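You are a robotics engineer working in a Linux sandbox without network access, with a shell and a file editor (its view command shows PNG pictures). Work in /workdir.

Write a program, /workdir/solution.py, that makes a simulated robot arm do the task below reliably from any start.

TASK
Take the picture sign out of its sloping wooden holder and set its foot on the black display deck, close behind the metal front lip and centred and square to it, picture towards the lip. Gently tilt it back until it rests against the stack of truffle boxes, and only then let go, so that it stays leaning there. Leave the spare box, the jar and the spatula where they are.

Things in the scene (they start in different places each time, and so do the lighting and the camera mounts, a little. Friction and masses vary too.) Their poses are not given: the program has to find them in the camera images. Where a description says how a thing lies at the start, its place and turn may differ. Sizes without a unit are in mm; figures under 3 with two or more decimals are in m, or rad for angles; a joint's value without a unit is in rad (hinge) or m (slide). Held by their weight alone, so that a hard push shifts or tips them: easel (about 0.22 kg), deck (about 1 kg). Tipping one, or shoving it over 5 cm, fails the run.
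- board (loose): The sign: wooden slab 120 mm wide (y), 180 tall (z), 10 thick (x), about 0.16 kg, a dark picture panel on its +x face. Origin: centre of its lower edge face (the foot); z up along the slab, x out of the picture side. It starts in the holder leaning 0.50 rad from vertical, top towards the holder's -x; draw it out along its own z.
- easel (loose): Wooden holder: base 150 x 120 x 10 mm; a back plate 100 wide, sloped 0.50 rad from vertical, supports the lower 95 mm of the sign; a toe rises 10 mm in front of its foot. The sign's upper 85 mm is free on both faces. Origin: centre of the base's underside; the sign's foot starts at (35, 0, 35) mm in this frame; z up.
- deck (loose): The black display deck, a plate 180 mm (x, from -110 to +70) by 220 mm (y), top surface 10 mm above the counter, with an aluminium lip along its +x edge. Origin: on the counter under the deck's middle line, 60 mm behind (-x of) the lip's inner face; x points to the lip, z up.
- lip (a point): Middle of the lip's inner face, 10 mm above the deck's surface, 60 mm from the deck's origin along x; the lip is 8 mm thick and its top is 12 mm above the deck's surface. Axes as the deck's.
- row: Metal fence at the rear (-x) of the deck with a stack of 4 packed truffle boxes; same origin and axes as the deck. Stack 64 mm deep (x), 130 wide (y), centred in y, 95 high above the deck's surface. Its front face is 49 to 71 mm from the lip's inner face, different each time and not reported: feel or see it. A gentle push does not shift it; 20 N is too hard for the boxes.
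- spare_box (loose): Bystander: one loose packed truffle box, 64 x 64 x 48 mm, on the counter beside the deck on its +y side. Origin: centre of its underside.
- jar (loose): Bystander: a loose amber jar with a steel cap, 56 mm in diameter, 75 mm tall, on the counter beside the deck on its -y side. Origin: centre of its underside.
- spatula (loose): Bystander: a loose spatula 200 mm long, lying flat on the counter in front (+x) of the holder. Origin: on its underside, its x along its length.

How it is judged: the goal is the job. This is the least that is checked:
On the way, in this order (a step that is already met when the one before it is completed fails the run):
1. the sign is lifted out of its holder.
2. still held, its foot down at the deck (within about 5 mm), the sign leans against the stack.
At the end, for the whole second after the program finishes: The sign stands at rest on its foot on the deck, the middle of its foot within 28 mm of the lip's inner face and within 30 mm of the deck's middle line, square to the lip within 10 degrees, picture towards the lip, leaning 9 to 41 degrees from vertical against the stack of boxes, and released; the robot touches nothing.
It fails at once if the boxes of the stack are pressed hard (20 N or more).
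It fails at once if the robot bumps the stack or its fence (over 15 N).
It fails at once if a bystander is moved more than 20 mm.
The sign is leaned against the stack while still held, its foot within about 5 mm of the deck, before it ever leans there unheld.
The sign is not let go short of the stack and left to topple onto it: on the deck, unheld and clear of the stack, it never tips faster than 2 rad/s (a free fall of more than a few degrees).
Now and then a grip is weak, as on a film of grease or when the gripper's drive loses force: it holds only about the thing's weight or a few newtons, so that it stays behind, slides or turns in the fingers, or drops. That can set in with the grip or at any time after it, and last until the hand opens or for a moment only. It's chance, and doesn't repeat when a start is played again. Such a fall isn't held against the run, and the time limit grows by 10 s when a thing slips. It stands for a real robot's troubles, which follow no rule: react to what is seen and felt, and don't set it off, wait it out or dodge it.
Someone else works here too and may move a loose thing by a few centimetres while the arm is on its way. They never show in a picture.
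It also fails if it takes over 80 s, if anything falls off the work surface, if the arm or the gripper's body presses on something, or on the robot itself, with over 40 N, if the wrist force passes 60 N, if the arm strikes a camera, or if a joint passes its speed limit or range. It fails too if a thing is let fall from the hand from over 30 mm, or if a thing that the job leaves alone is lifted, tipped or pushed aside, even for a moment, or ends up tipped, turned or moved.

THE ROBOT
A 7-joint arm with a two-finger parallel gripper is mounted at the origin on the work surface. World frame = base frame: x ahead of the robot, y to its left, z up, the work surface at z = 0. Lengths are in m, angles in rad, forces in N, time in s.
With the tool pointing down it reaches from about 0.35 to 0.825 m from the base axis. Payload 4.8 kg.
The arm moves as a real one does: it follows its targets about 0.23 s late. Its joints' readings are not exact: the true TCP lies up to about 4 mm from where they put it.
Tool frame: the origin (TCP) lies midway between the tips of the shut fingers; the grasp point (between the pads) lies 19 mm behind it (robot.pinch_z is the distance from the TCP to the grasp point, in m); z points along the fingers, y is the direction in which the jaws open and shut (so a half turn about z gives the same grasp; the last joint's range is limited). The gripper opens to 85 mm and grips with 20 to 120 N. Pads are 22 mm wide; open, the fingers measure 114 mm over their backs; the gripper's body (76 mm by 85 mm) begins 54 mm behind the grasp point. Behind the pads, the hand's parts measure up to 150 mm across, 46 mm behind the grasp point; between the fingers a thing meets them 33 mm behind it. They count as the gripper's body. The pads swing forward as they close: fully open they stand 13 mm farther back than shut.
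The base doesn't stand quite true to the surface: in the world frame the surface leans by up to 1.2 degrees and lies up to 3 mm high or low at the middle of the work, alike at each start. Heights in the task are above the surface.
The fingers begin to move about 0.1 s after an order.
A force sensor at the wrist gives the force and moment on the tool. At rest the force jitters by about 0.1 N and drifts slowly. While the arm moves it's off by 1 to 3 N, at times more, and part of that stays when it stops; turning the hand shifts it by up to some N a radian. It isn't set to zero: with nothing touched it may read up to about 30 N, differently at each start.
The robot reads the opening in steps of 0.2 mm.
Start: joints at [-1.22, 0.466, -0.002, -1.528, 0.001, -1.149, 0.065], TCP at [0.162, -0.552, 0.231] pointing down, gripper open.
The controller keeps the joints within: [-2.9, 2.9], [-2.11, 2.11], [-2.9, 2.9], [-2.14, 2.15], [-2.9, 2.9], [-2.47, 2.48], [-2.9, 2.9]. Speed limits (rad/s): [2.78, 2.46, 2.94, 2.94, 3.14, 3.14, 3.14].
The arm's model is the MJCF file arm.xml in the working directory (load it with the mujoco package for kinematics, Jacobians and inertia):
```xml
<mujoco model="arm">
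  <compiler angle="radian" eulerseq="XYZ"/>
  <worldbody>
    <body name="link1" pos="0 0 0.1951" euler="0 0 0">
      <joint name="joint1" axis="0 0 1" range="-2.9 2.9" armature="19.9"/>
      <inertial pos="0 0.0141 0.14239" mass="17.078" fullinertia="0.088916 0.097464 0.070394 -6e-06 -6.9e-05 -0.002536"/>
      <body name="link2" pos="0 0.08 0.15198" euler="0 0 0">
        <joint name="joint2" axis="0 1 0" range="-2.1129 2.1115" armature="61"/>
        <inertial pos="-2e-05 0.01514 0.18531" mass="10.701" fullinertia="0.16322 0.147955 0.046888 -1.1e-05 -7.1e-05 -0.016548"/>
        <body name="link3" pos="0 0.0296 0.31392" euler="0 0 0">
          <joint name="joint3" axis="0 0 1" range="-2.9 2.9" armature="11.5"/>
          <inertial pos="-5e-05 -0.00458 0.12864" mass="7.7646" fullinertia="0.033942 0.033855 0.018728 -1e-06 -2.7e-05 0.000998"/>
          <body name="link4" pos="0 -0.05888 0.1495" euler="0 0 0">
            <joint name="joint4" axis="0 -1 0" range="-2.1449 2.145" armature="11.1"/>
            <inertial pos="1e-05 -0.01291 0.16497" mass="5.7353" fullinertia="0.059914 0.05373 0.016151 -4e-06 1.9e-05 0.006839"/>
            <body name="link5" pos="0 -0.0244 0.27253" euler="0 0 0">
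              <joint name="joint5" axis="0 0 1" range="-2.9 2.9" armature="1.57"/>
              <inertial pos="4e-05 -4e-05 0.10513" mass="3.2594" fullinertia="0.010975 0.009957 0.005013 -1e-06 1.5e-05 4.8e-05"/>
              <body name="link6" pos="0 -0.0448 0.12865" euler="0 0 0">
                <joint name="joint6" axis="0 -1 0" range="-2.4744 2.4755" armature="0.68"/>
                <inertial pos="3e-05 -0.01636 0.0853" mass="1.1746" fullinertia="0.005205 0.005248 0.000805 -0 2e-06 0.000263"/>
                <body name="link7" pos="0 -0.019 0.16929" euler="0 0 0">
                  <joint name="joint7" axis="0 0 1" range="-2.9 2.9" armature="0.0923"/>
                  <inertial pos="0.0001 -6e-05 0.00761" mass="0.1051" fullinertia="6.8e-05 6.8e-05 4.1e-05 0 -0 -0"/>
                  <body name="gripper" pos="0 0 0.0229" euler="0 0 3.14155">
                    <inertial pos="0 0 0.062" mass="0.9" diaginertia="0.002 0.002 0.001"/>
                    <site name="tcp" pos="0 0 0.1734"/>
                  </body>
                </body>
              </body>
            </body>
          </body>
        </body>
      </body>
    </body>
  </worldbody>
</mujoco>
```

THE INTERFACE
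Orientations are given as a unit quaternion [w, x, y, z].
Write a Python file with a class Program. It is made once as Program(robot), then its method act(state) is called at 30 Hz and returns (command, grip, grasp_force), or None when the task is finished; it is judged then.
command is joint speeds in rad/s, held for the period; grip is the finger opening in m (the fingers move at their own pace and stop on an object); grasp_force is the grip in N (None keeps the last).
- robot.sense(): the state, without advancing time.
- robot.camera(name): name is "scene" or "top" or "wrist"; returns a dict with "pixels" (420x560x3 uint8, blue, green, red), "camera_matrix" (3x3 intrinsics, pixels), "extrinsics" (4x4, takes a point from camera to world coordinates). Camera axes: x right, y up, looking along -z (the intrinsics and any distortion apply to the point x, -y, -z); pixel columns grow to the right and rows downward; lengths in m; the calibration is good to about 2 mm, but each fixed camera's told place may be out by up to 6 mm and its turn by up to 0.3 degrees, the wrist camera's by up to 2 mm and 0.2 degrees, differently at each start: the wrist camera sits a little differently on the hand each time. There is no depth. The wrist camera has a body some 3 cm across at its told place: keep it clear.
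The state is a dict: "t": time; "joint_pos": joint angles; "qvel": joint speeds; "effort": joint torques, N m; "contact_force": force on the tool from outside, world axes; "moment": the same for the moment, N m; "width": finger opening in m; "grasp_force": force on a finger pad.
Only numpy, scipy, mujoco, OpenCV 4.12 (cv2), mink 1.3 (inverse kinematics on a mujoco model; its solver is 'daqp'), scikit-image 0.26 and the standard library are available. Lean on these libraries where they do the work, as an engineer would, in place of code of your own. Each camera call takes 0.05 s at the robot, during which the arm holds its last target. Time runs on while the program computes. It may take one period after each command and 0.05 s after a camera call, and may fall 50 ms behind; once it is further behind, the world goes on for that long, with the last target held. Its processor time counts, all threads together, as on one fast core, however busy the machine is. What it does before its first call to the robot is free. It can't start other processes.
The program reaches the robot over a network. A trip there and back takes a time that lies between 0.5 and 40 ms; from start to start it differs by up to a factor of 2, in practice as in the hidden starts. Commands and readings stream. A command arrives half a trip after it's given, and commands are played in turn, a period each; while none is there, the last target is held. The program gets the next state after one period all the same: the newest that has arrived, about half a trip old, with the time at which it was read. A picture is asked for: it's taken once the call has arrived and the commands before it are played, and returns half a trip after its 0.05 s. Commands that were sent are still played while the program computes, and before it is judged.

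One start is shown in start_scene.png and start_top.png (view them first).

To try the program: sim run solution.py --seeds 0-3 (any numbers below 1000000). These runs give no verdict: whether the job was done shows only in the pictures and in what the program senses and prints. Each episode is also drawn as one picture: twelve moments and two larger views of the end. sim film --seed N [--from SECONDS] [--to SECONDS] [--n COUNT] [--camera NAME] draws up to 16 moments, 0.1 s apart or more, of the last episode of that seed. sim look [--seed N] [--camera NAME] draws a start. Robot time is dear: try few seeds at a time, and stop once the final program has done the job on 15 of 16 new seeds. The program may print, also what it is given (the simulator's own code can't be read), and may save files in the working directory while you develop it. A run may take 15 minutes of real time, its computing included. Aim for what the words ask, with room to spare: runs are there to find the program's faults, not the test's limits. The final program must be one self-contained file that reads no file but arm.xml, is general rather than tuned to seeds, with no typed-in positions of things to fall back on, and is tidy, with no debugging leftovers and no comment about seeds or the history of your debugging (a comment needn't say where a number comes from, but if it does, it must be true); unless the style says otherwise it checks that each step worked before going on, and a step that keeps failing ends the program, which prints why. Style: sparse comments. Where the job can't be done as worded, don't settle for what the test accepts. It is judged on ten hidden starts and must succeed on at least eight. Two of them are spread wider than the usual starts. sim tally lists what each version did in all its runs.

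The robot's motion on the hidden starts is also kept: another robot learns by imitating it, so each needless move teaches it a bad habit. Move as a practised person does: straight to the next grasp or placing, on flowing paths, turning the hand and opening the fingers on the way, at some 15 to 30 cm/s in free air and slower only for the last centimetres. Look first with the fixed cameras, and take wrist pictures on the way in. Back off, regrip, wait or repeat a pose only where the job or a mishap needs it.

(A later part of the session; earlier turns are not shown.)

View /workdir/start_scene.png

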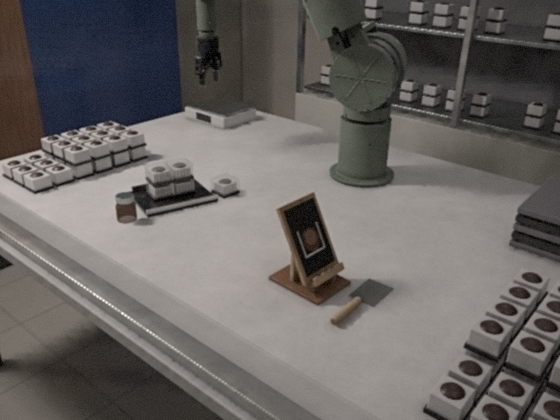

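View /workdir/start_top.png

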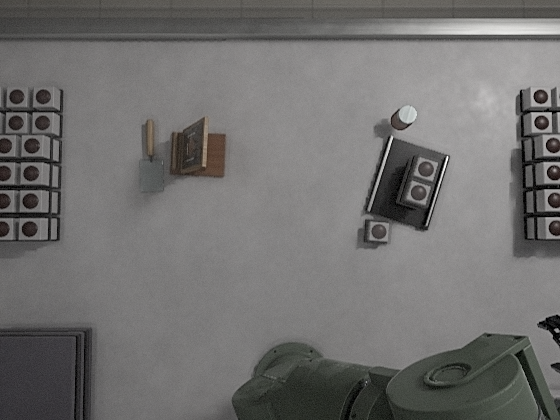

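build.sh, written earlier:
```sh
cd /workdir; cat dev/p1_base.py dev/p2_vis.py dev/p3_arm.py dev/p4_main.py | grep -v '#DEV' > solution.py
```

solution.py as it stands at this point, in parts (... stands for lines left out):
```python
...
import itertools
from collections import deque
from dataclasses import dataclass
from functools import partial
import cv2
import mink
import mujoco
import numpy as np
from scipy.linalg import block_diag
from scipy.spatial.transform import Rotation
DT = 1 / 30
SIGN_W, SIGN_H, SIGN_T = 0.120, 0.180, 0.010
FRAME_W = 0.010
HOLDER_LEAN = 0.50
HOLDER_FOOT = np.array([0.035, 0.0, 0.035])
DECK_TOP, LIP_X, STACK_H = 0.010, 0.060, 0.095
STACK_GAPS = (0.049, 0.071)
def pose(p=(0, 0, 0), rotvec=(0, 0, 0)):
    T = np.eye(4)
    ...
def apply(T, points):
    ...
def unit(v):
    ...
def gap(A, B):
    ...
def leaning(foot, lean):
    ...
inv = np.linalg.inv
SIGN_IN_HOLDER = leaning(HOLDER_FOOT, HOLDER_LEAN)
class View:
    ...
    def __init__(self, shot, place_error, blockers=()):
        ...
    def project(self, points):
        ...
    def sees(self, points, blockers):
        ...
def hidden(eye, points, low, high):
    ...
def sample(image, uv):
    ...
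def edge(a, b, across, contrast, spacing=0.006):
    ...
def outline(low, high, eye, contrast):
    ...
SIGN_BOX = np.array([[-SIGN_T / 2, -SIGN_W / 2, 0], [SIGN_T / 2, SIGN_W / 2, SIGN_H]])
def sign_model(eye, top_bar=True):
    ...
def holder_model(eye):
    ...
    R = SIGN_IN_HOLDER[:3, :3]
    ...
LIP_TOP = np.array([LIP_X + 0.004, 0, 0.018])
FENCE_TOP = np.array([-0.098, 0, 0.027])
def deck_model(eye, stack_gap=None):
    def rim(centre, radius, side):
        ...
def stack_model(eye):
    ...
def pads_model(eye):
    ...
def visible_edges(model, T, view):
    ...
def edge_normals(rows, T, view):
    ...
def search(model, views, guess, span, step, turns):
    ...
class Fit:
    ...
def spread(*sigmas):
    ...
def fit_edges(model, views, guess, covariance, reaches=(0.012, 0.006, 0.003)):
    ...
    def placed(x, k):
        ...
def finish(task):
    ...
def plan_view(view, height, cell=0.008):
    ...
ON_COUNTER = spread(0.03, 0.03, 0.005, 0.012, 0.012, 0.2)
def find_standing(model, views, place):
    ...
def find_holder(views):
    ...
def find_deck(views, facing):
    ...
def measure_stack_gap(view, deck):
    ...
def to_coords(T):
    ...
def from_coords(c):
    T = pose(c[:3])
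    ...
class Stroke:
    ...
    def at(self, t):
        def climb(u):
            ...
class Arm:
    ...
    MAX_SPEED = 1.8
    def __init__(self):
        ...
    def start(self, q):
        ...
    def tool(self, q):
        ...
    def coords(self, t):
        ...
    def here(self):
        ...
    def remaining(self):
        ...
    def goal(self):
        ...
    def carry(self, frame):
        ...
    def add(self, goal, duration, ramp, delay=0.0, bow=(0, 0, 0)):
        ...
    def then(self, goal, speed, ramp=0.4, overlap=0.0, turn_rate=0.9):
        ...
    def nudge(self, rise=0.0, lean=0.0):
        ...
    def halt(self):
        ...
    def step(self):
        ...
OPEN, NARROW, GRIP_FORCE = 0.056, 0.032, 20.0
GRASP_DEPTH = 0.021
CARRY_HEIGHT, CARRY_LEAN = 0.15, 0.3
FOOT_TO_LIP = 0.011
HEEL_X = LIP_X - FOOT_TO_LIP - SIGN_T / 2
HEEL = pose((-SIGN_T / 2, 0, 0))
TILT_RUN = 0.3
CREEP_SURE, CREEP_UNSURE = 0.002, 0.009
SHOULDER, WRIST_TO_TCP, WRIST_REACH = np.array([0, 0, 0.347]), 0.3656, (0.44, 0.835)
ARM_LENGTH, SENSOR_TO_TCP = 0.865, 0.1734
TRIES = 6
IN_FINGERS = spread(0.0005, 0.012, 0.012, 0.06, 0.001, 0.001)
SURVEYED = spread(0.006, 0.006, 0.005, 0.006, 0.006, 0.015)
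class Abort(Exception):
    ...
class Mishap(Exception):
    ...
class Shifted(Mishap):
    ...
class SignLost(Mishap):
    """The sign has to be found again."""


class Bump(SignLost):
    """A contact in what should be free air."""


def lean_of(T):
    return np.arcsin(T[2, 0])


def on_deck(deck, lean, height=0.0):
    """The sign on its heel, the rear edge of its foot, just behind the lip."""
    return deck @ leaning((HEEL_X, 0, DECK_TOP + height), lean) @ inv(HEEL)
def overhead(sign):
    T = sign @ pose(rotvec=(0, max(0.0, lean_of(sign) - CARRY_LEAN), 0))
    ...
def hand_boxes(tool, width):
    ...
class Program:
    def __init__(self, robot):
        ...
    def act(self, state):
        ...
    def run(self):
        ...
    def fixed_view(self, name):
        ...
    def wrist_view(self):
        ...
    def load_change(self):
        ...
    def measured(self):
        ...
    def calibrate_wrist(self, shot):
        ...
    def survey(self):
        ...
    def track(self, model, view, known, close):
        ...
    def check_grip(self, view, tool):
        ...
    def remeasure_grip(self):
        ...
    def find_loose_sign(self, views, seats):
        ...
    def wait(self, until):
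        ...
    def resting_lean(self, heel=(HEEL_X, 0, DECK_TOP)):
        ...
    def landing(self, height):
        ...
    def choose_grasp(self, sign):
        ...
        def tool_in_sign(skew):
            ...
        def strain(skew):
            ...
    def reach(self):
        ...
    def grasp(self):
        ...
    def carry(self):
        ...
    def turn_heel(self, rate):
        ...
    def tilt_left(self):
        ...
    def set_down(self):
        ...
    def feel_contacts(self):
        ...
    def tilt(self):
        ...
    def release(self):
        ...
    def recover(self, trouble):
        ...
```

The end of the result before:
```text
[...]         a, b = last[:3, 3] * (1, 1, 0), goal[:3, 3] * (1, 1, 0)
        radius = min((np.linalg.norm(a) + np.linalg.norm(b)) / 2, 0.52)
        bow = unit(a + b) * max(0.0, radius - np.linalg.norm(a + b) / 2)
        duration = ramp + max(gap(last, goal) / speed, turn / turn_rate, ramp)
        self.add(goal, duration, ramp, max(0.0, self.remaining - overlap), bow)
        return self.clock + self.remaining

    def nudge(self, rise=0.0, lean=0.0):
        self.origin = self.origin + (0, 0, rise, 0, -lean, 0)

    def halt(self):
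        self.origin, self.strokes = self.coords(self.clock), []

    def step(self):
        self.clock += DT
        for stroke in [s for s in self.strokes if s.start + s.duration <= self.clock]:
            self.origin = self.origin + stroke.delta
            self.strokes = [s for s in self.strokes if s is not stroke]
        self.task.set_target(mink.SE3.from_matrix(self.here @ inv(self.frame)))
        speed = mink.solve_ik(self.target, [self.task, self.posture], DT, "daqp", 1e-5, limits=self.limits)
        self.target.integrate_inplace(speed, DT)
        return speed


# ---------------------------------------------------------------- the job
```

```bash
cd /workdir; sed -i 's/fit.support > 0.72 and/fit.support > 0.75 and/; s/fit.support <= 0.72/fit.support <= 0.75/' dev/p4_main.py
python - <<'E'
p='/workdir/dev/p4_main.py';s=open(p).read()
s=s.replace("def lean_of(T):\n    return np.arcsin(T[2, 0])","def lean_of(T):\n    return np.arcsin(T[2, 0])")
open(p,'w').write(s)
E
bash dev/build.sh; sim run solution.py --seeds 100-107
```

```text
seed 100: ran (18.82 s, 0.18 s of it while the program computed)
  peaks (forces smoothed over 0.04 s; joint_speed as a share of its limit): {'wrist_N': 22.28, 'joint_speed': 0.49}
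  printed:
    Done at 17.5 s: the sign leans against the stack.
seed 101: ran (17.02 s, 0.18 s of it while the program computed)
  peaks (forces smoothed over 0.04 s; joint_speed as a share of its limit): {'wrist_N': 20.99, 'joint_speed': 0.21}
  printed:
    Done at 15.7 s: the sign leans against the stack.
seed 102: ran (15.89 s, 0.18 s of it while the program computed)
  peaks (forces smoothed over 0.04 s; joint_speed as a share of its limit): {'wrist_N': 15.18, 'joint_speed': 0.27}
  printed:
    Done at 14.5 s: the sign leans against the stack.
seed 103: ran (15.99 s, 0.18 s of it while the program computed)
  peaks (forces smoothed over 0.04 s; joint_speed as a share of its limit): {'wrist_N': 8.32, 'joint_speed': 0.22}
  printed:
    Done at 14.6 s: the sign leans against the stack.
seed 104: ran (15.4 s, 0.19 s of it while the program computed)
  peaks (forces smoothed over 0.04 s; joint_speed as a share of its limit): {'wrist_N': 12.42, 'joint_speed': 0.3}
  printed:
    Done at 14.1 s: the sign leans against the stack.
seed 105: ran (17.17 s, 0.19 s of it while the program computed)
  peaks (forces smoothed over 0.04 s; joint_speed as a share of its limit): {'wrist_N': 9.12, 'joint_speed': 0.32}
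  printed:
    Done at 15.8 s: the sign leans against the stack.
seed 106: ran (16.42 s, 0.18 s of it while the program computed)
  peaks (forces smoothed over 0.04 s; joint_speed as a share of its limit): {'wrist_N': 22.75, 'joint_speed': 0.21}
  printed:
    Done at 15.1 s: the sign leans against the stack.
seed 107: ran (16.74 s, 0.17 s of it while the program computed)
  peaks (forces smoothed over 0.04 s; joint_speed as a share of its limit): {'wrist_N': 14.68, 'joint_speed': 0.43}
  printed:
    Done at 15.4 s: the sign leans against the stack.
seed 100 drawn, picture: /workdir/pics/film_46_100.png
seed 101 drawn, picture: /workdir/pics/film_46_101.png
seed 102 drawn, picture: /workdir/pics/film_46_102.png
seed 103 drawn, picture: /workdir/pics/film_46_103.png
seed 104 drawn, picture: /workdir/pics/film_46_104.png
seed 105 drawn, picture: /workdir/pics/film_46_105.png
seed 106 drawn, picture: /workdir/pics/film_46_106.png
seed 107 drawn, picture: /workdir/pics/film_46_107.png
8 run
```

```bash
cd /workdir; sim run solution.py --seeds 108-115 | grep -v drawn; cat > dev/m.py <<'E'
import cv2,glob,sys,numpy as np
o=[]
for s in range(int(sys.argv[1]),int(sys.argv[2])+1):
    im=cv2.imread(sorted(glob.glob(f'pics/film_*_{s}.png'))[-1]);e=np.hstack([cv2.resize(im[450:675,900:1200],(400,300)),cv2.resize(im[715:1055,200:540],(300,300)),cv2.resize(im[735:1035,750:1100],(280,300))]);cv2.putText(e,str(s),(5,290),0,.8,(0,255,255),2);o.append(e)
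cv2.imwrite(sys.argv[3],np.vstack([np.hstack(o[i:i+2]) for i in range(0,len(o),2)]))
E
python dev/m.py 100 107 dev/o1.png; python dev/m.py 108 115 dev/o2.png
```

View /workdir/dev/o1.png

View /workdir/dev/o2.png

```text
seed 108: ran (16.29 s, 0.18 s of it while the program computed)
  peaks (forces smoothed over 0.04 s; joint_speed as a share of its limit): {'wrist_N': 12.49, 'joint_speed': 0.26}
  printed:
    Done at 14.9 s: the sign leans against the stack.
seed 109: ran (18.11 s, 0.17 s of it while the program computed)
  peaks (forces smoothed over 0.04 s; joint_speed as a share of its limit): {'wrist_N': 18.6, 'joint_speed': 0.27}
  printed:
    Done at 16.8 s: the sign leans against the stack.
seed 110: ran (16.82 s, 0.18 s of it while the program computed)
  peaks (forces smoothed over 0.04 s; joint_speed as a share of its limit): {'wrist_N': 19.89, 'joint_speed': 0.19}
  printed:
    Done at 15.5 s: the sign leans against the stack.
seed 111: ran (19.12 s, 0.17 s of it while the program computed)
  peaks (forces smoothed over 0.04 s; joint_speed as a share of its limit): {'wrist_N': 17.21, 'joint_speed': 0.43}
  printed:
    At 7.7 s the sign seems to have shifted in the fingers.
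    Done at 17.8 s: the sign leans against the stack.
seed 112: ran (16.02 s, 0.17 s of it while the program computed)
  peaks (forces smoothed over 0.04 s; joint_speed as a share of its limit): {'wrist_N': 9.5, 'joint_speed': 0.26}
  printed:
    Done at 14.7 s: the sign leans against the stack.
seed 113: ran (18.97 s, 0.19 s of it while the program computed)
  peaks (forces smoothed over 0.04 s; joint_speed as a share of its limit): {'wrist_N': 14.84, 'joint_speed': 0.24}
  printed:
    At 7.5 s the sign seems to have shifted in the fingers.
    Done at 17.6 s: the sign leans against the stack.
seed 114: ran (15.77 s, 0.19 s of it while the program computed)
  peaks (forces smoothed over 0.04 s; joint_speed as a share of its limit): {'wrist_N': 9.32, 'joint_speed': 0.18}
  printed:
    Done at 14.4 s: the sign leans against the stack.
seed 115: ran (17.1 s, 0.19 s of it while the program computed)
  peaks (forces smoothed over 0.04 s; joint_speed as a share of its limit): {'wrist_N': 24.58, 'joint_speed': 0.31}
  printed:
    Done at 15.8 s: the sign leans against the stack.
8 run
```

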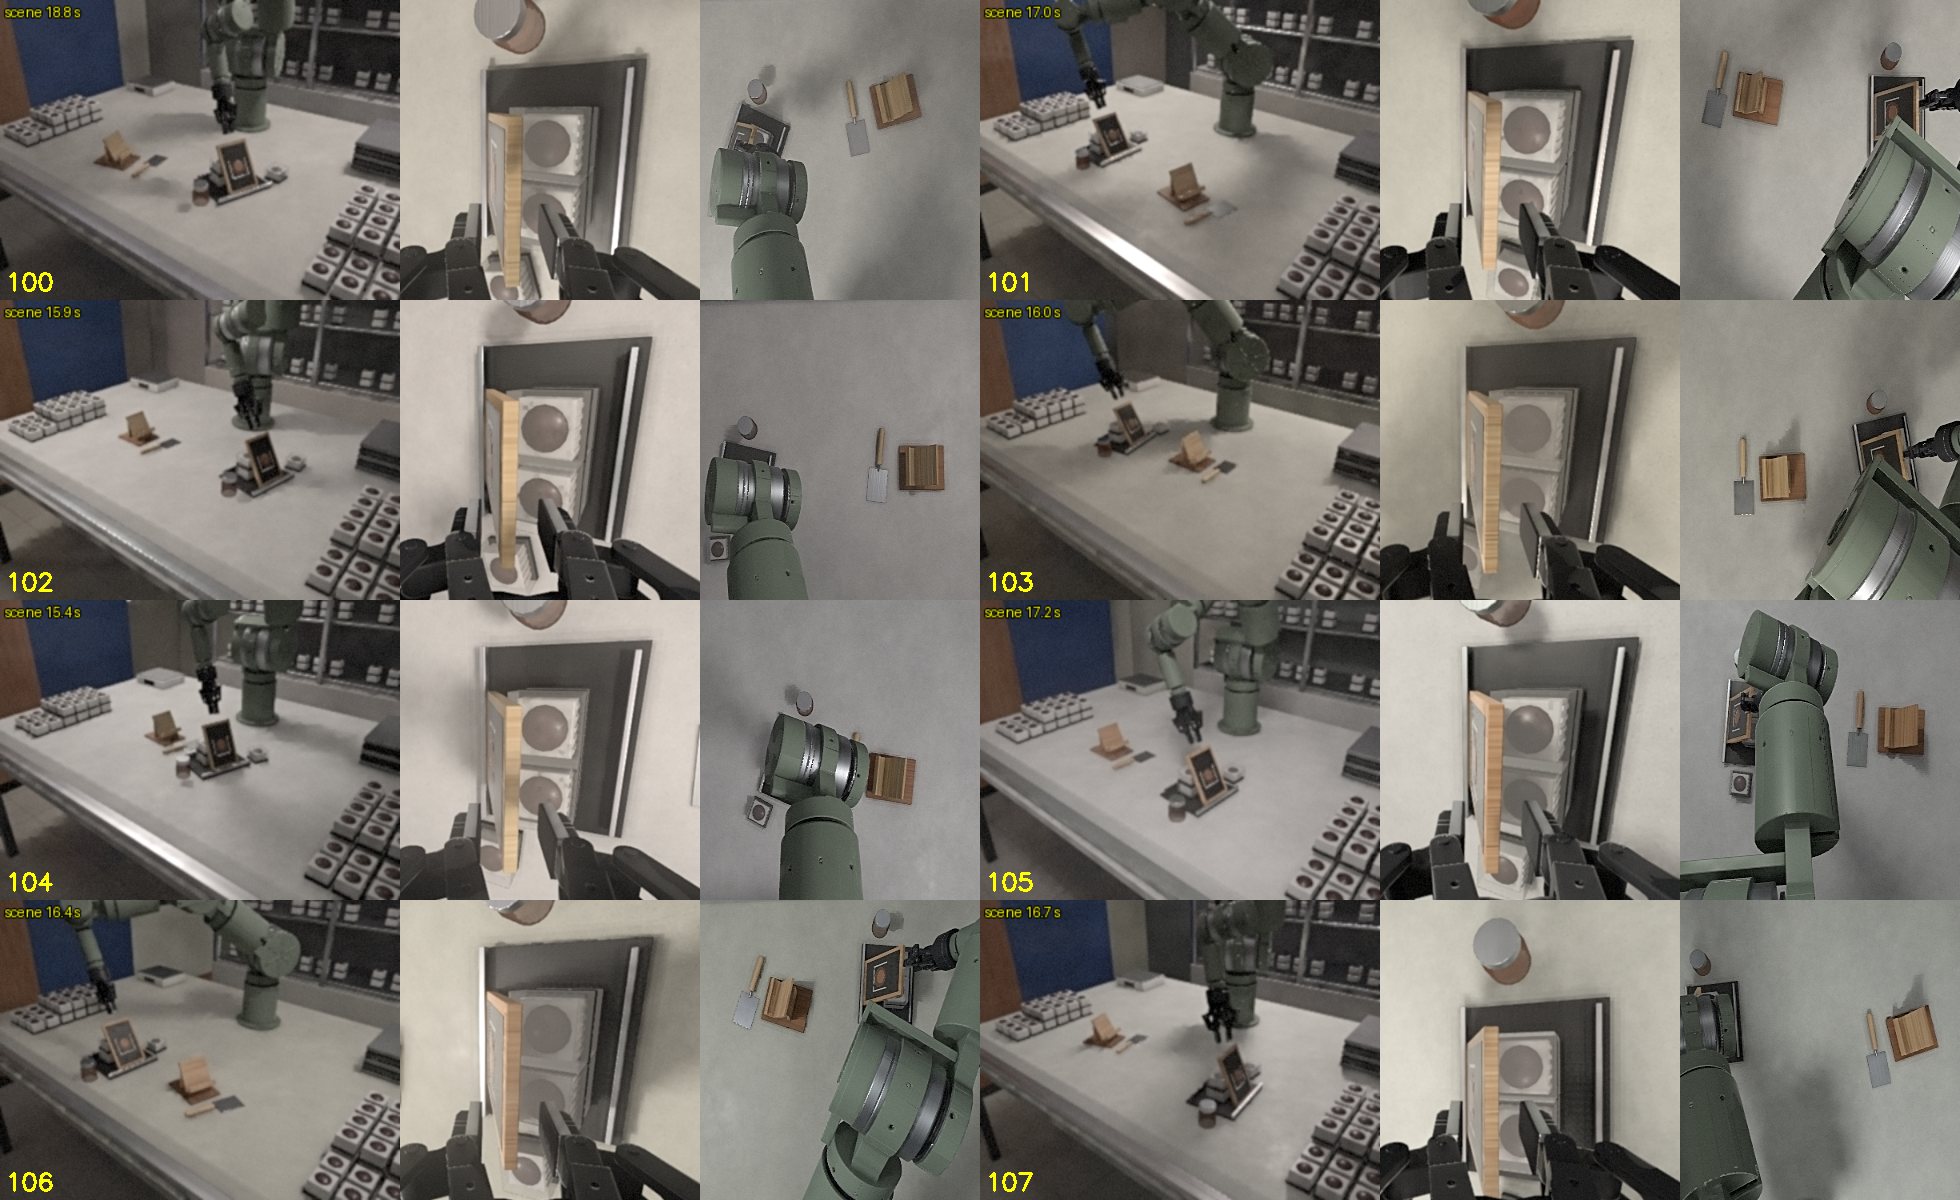

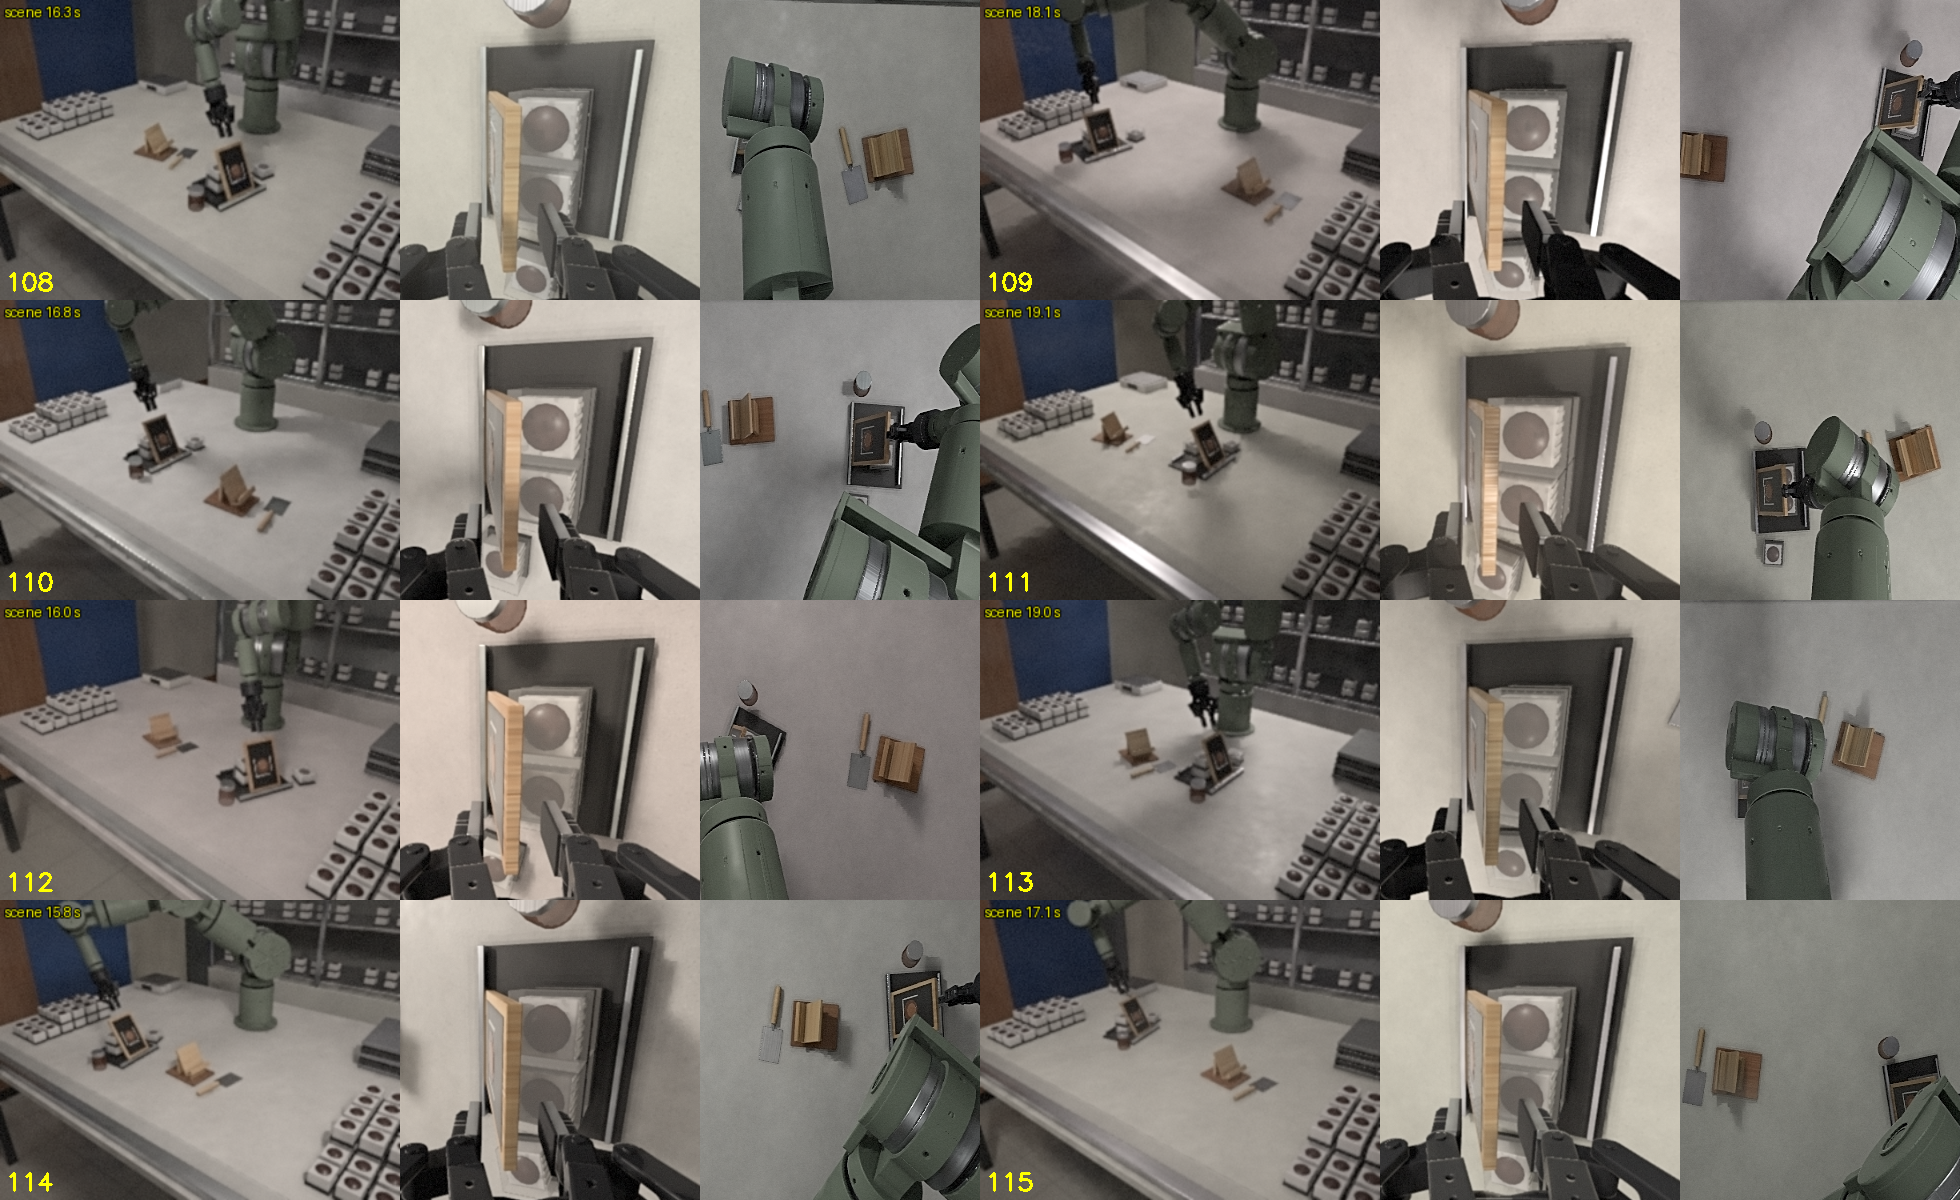

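```bash
cd /workdir; a=$(sim film --seed 111 --from 4.6 --to 8 --n 4 --camera wrist | grep -o '/workdir.*png'); b=$(sim film --seed 113 --from 4.8 --to 7.8 --n 4 --camera wrist| grep -o '/workdir.*png'); python -c "
import cv2,numpy as np
cv2.imwrite('dev/o.png',np.vstack([cv2.imread('$a'),cv2.imread('$b')]))"; sim tally; grep -n 'DEV\|note(\|seed' solution.py; wc -l solution.py
```

View /workdir/dev/o.png

```text
versions 1-2: 14 runs
version 3, dev/logged.py: 2 runs, on seeds 1-2; peak wrist force 15 N, highest fall 0 mm, largest shift of a thing to be left alone 0 mm
version 4, dev/logged.py: 2 runs, on seeds 0,3; peak wrist force 62 N, highest fall 0 mm, largest shift of a thing to be left alone 0 mm
version 5, dev/logged.py: 1 runs, on seeds 3; peak wrist force 8 N, highest fall 0 mm, largest shift of a thing to be left alone 0 mm
version 6, dev/logged.py: 4 runs, on seeds 0,2,11-12; peak wrist force 15 N, highest fall 0 mm, largest shift of a thing to be left alone 0 mm
version 7, dev/logged.py: 4 runs, on seeds 2,7-8,11; peak wrist force 36 N, highest fall 0 mm, largest shift of a thing to be left alone 0 mm
version 8, dev/logged.py: 6 runs, on seeds 2,11,20-23; peak wrist force 22 N, highest fall 0 mm, largest shift of a thing to be left alone 0 mm
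version 9, dev/logged.py: 1 runs, on seeds 24; peak wrist force 62 N, highest fall 0 mm, largest shift of a thing to be left alone 0 mm
version 10, dev/logged.py: 1 runs, on seeds 25; peak wrist force 10 N, highest fall 0 mm, largest shift of a thing to be left alone 0 mm
version 11, dev/logged.py: 1 runs, on seeds 26; peak wrist force 5 N, highest fall 0 mm, largest shift of a thing to be left alone 0 mm
version 12, dev/logged.py: 1 runs, on seeds 24; peak wrist force 10 N, highest fall 0 mm, largest shift of a thing to be left alone 0 mm
version 13, dev/logged.py: 1 runs, on seeds 27; peak wrist force 27 N, highest fall 1 mm, largest shift of a thing to be left alone 0 mm
version 14, solution.py as it stands: 16 runs, on seeds 100-115; peak wrist force 25 N, highest fall 0 mm, largest shift of a thing to be left alone 0 mm
892 solution.py
```

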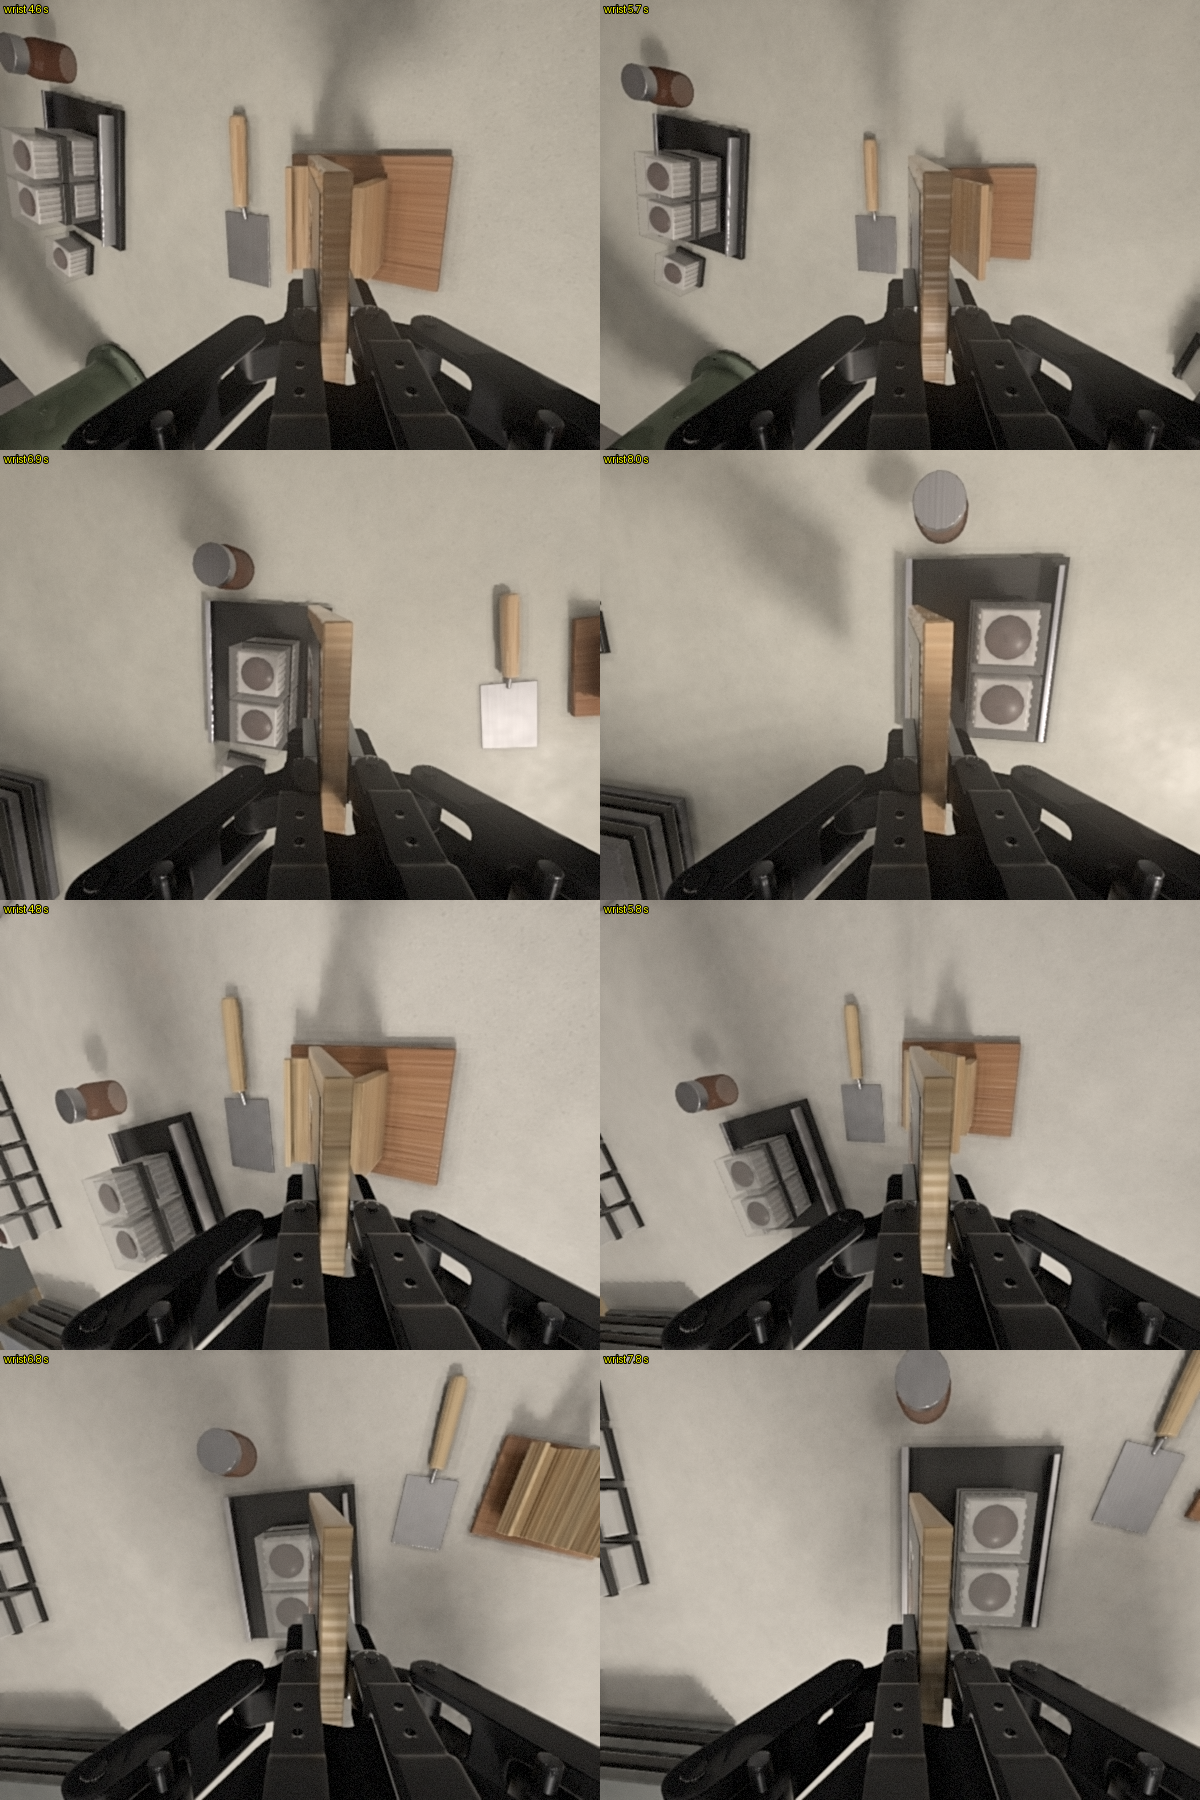

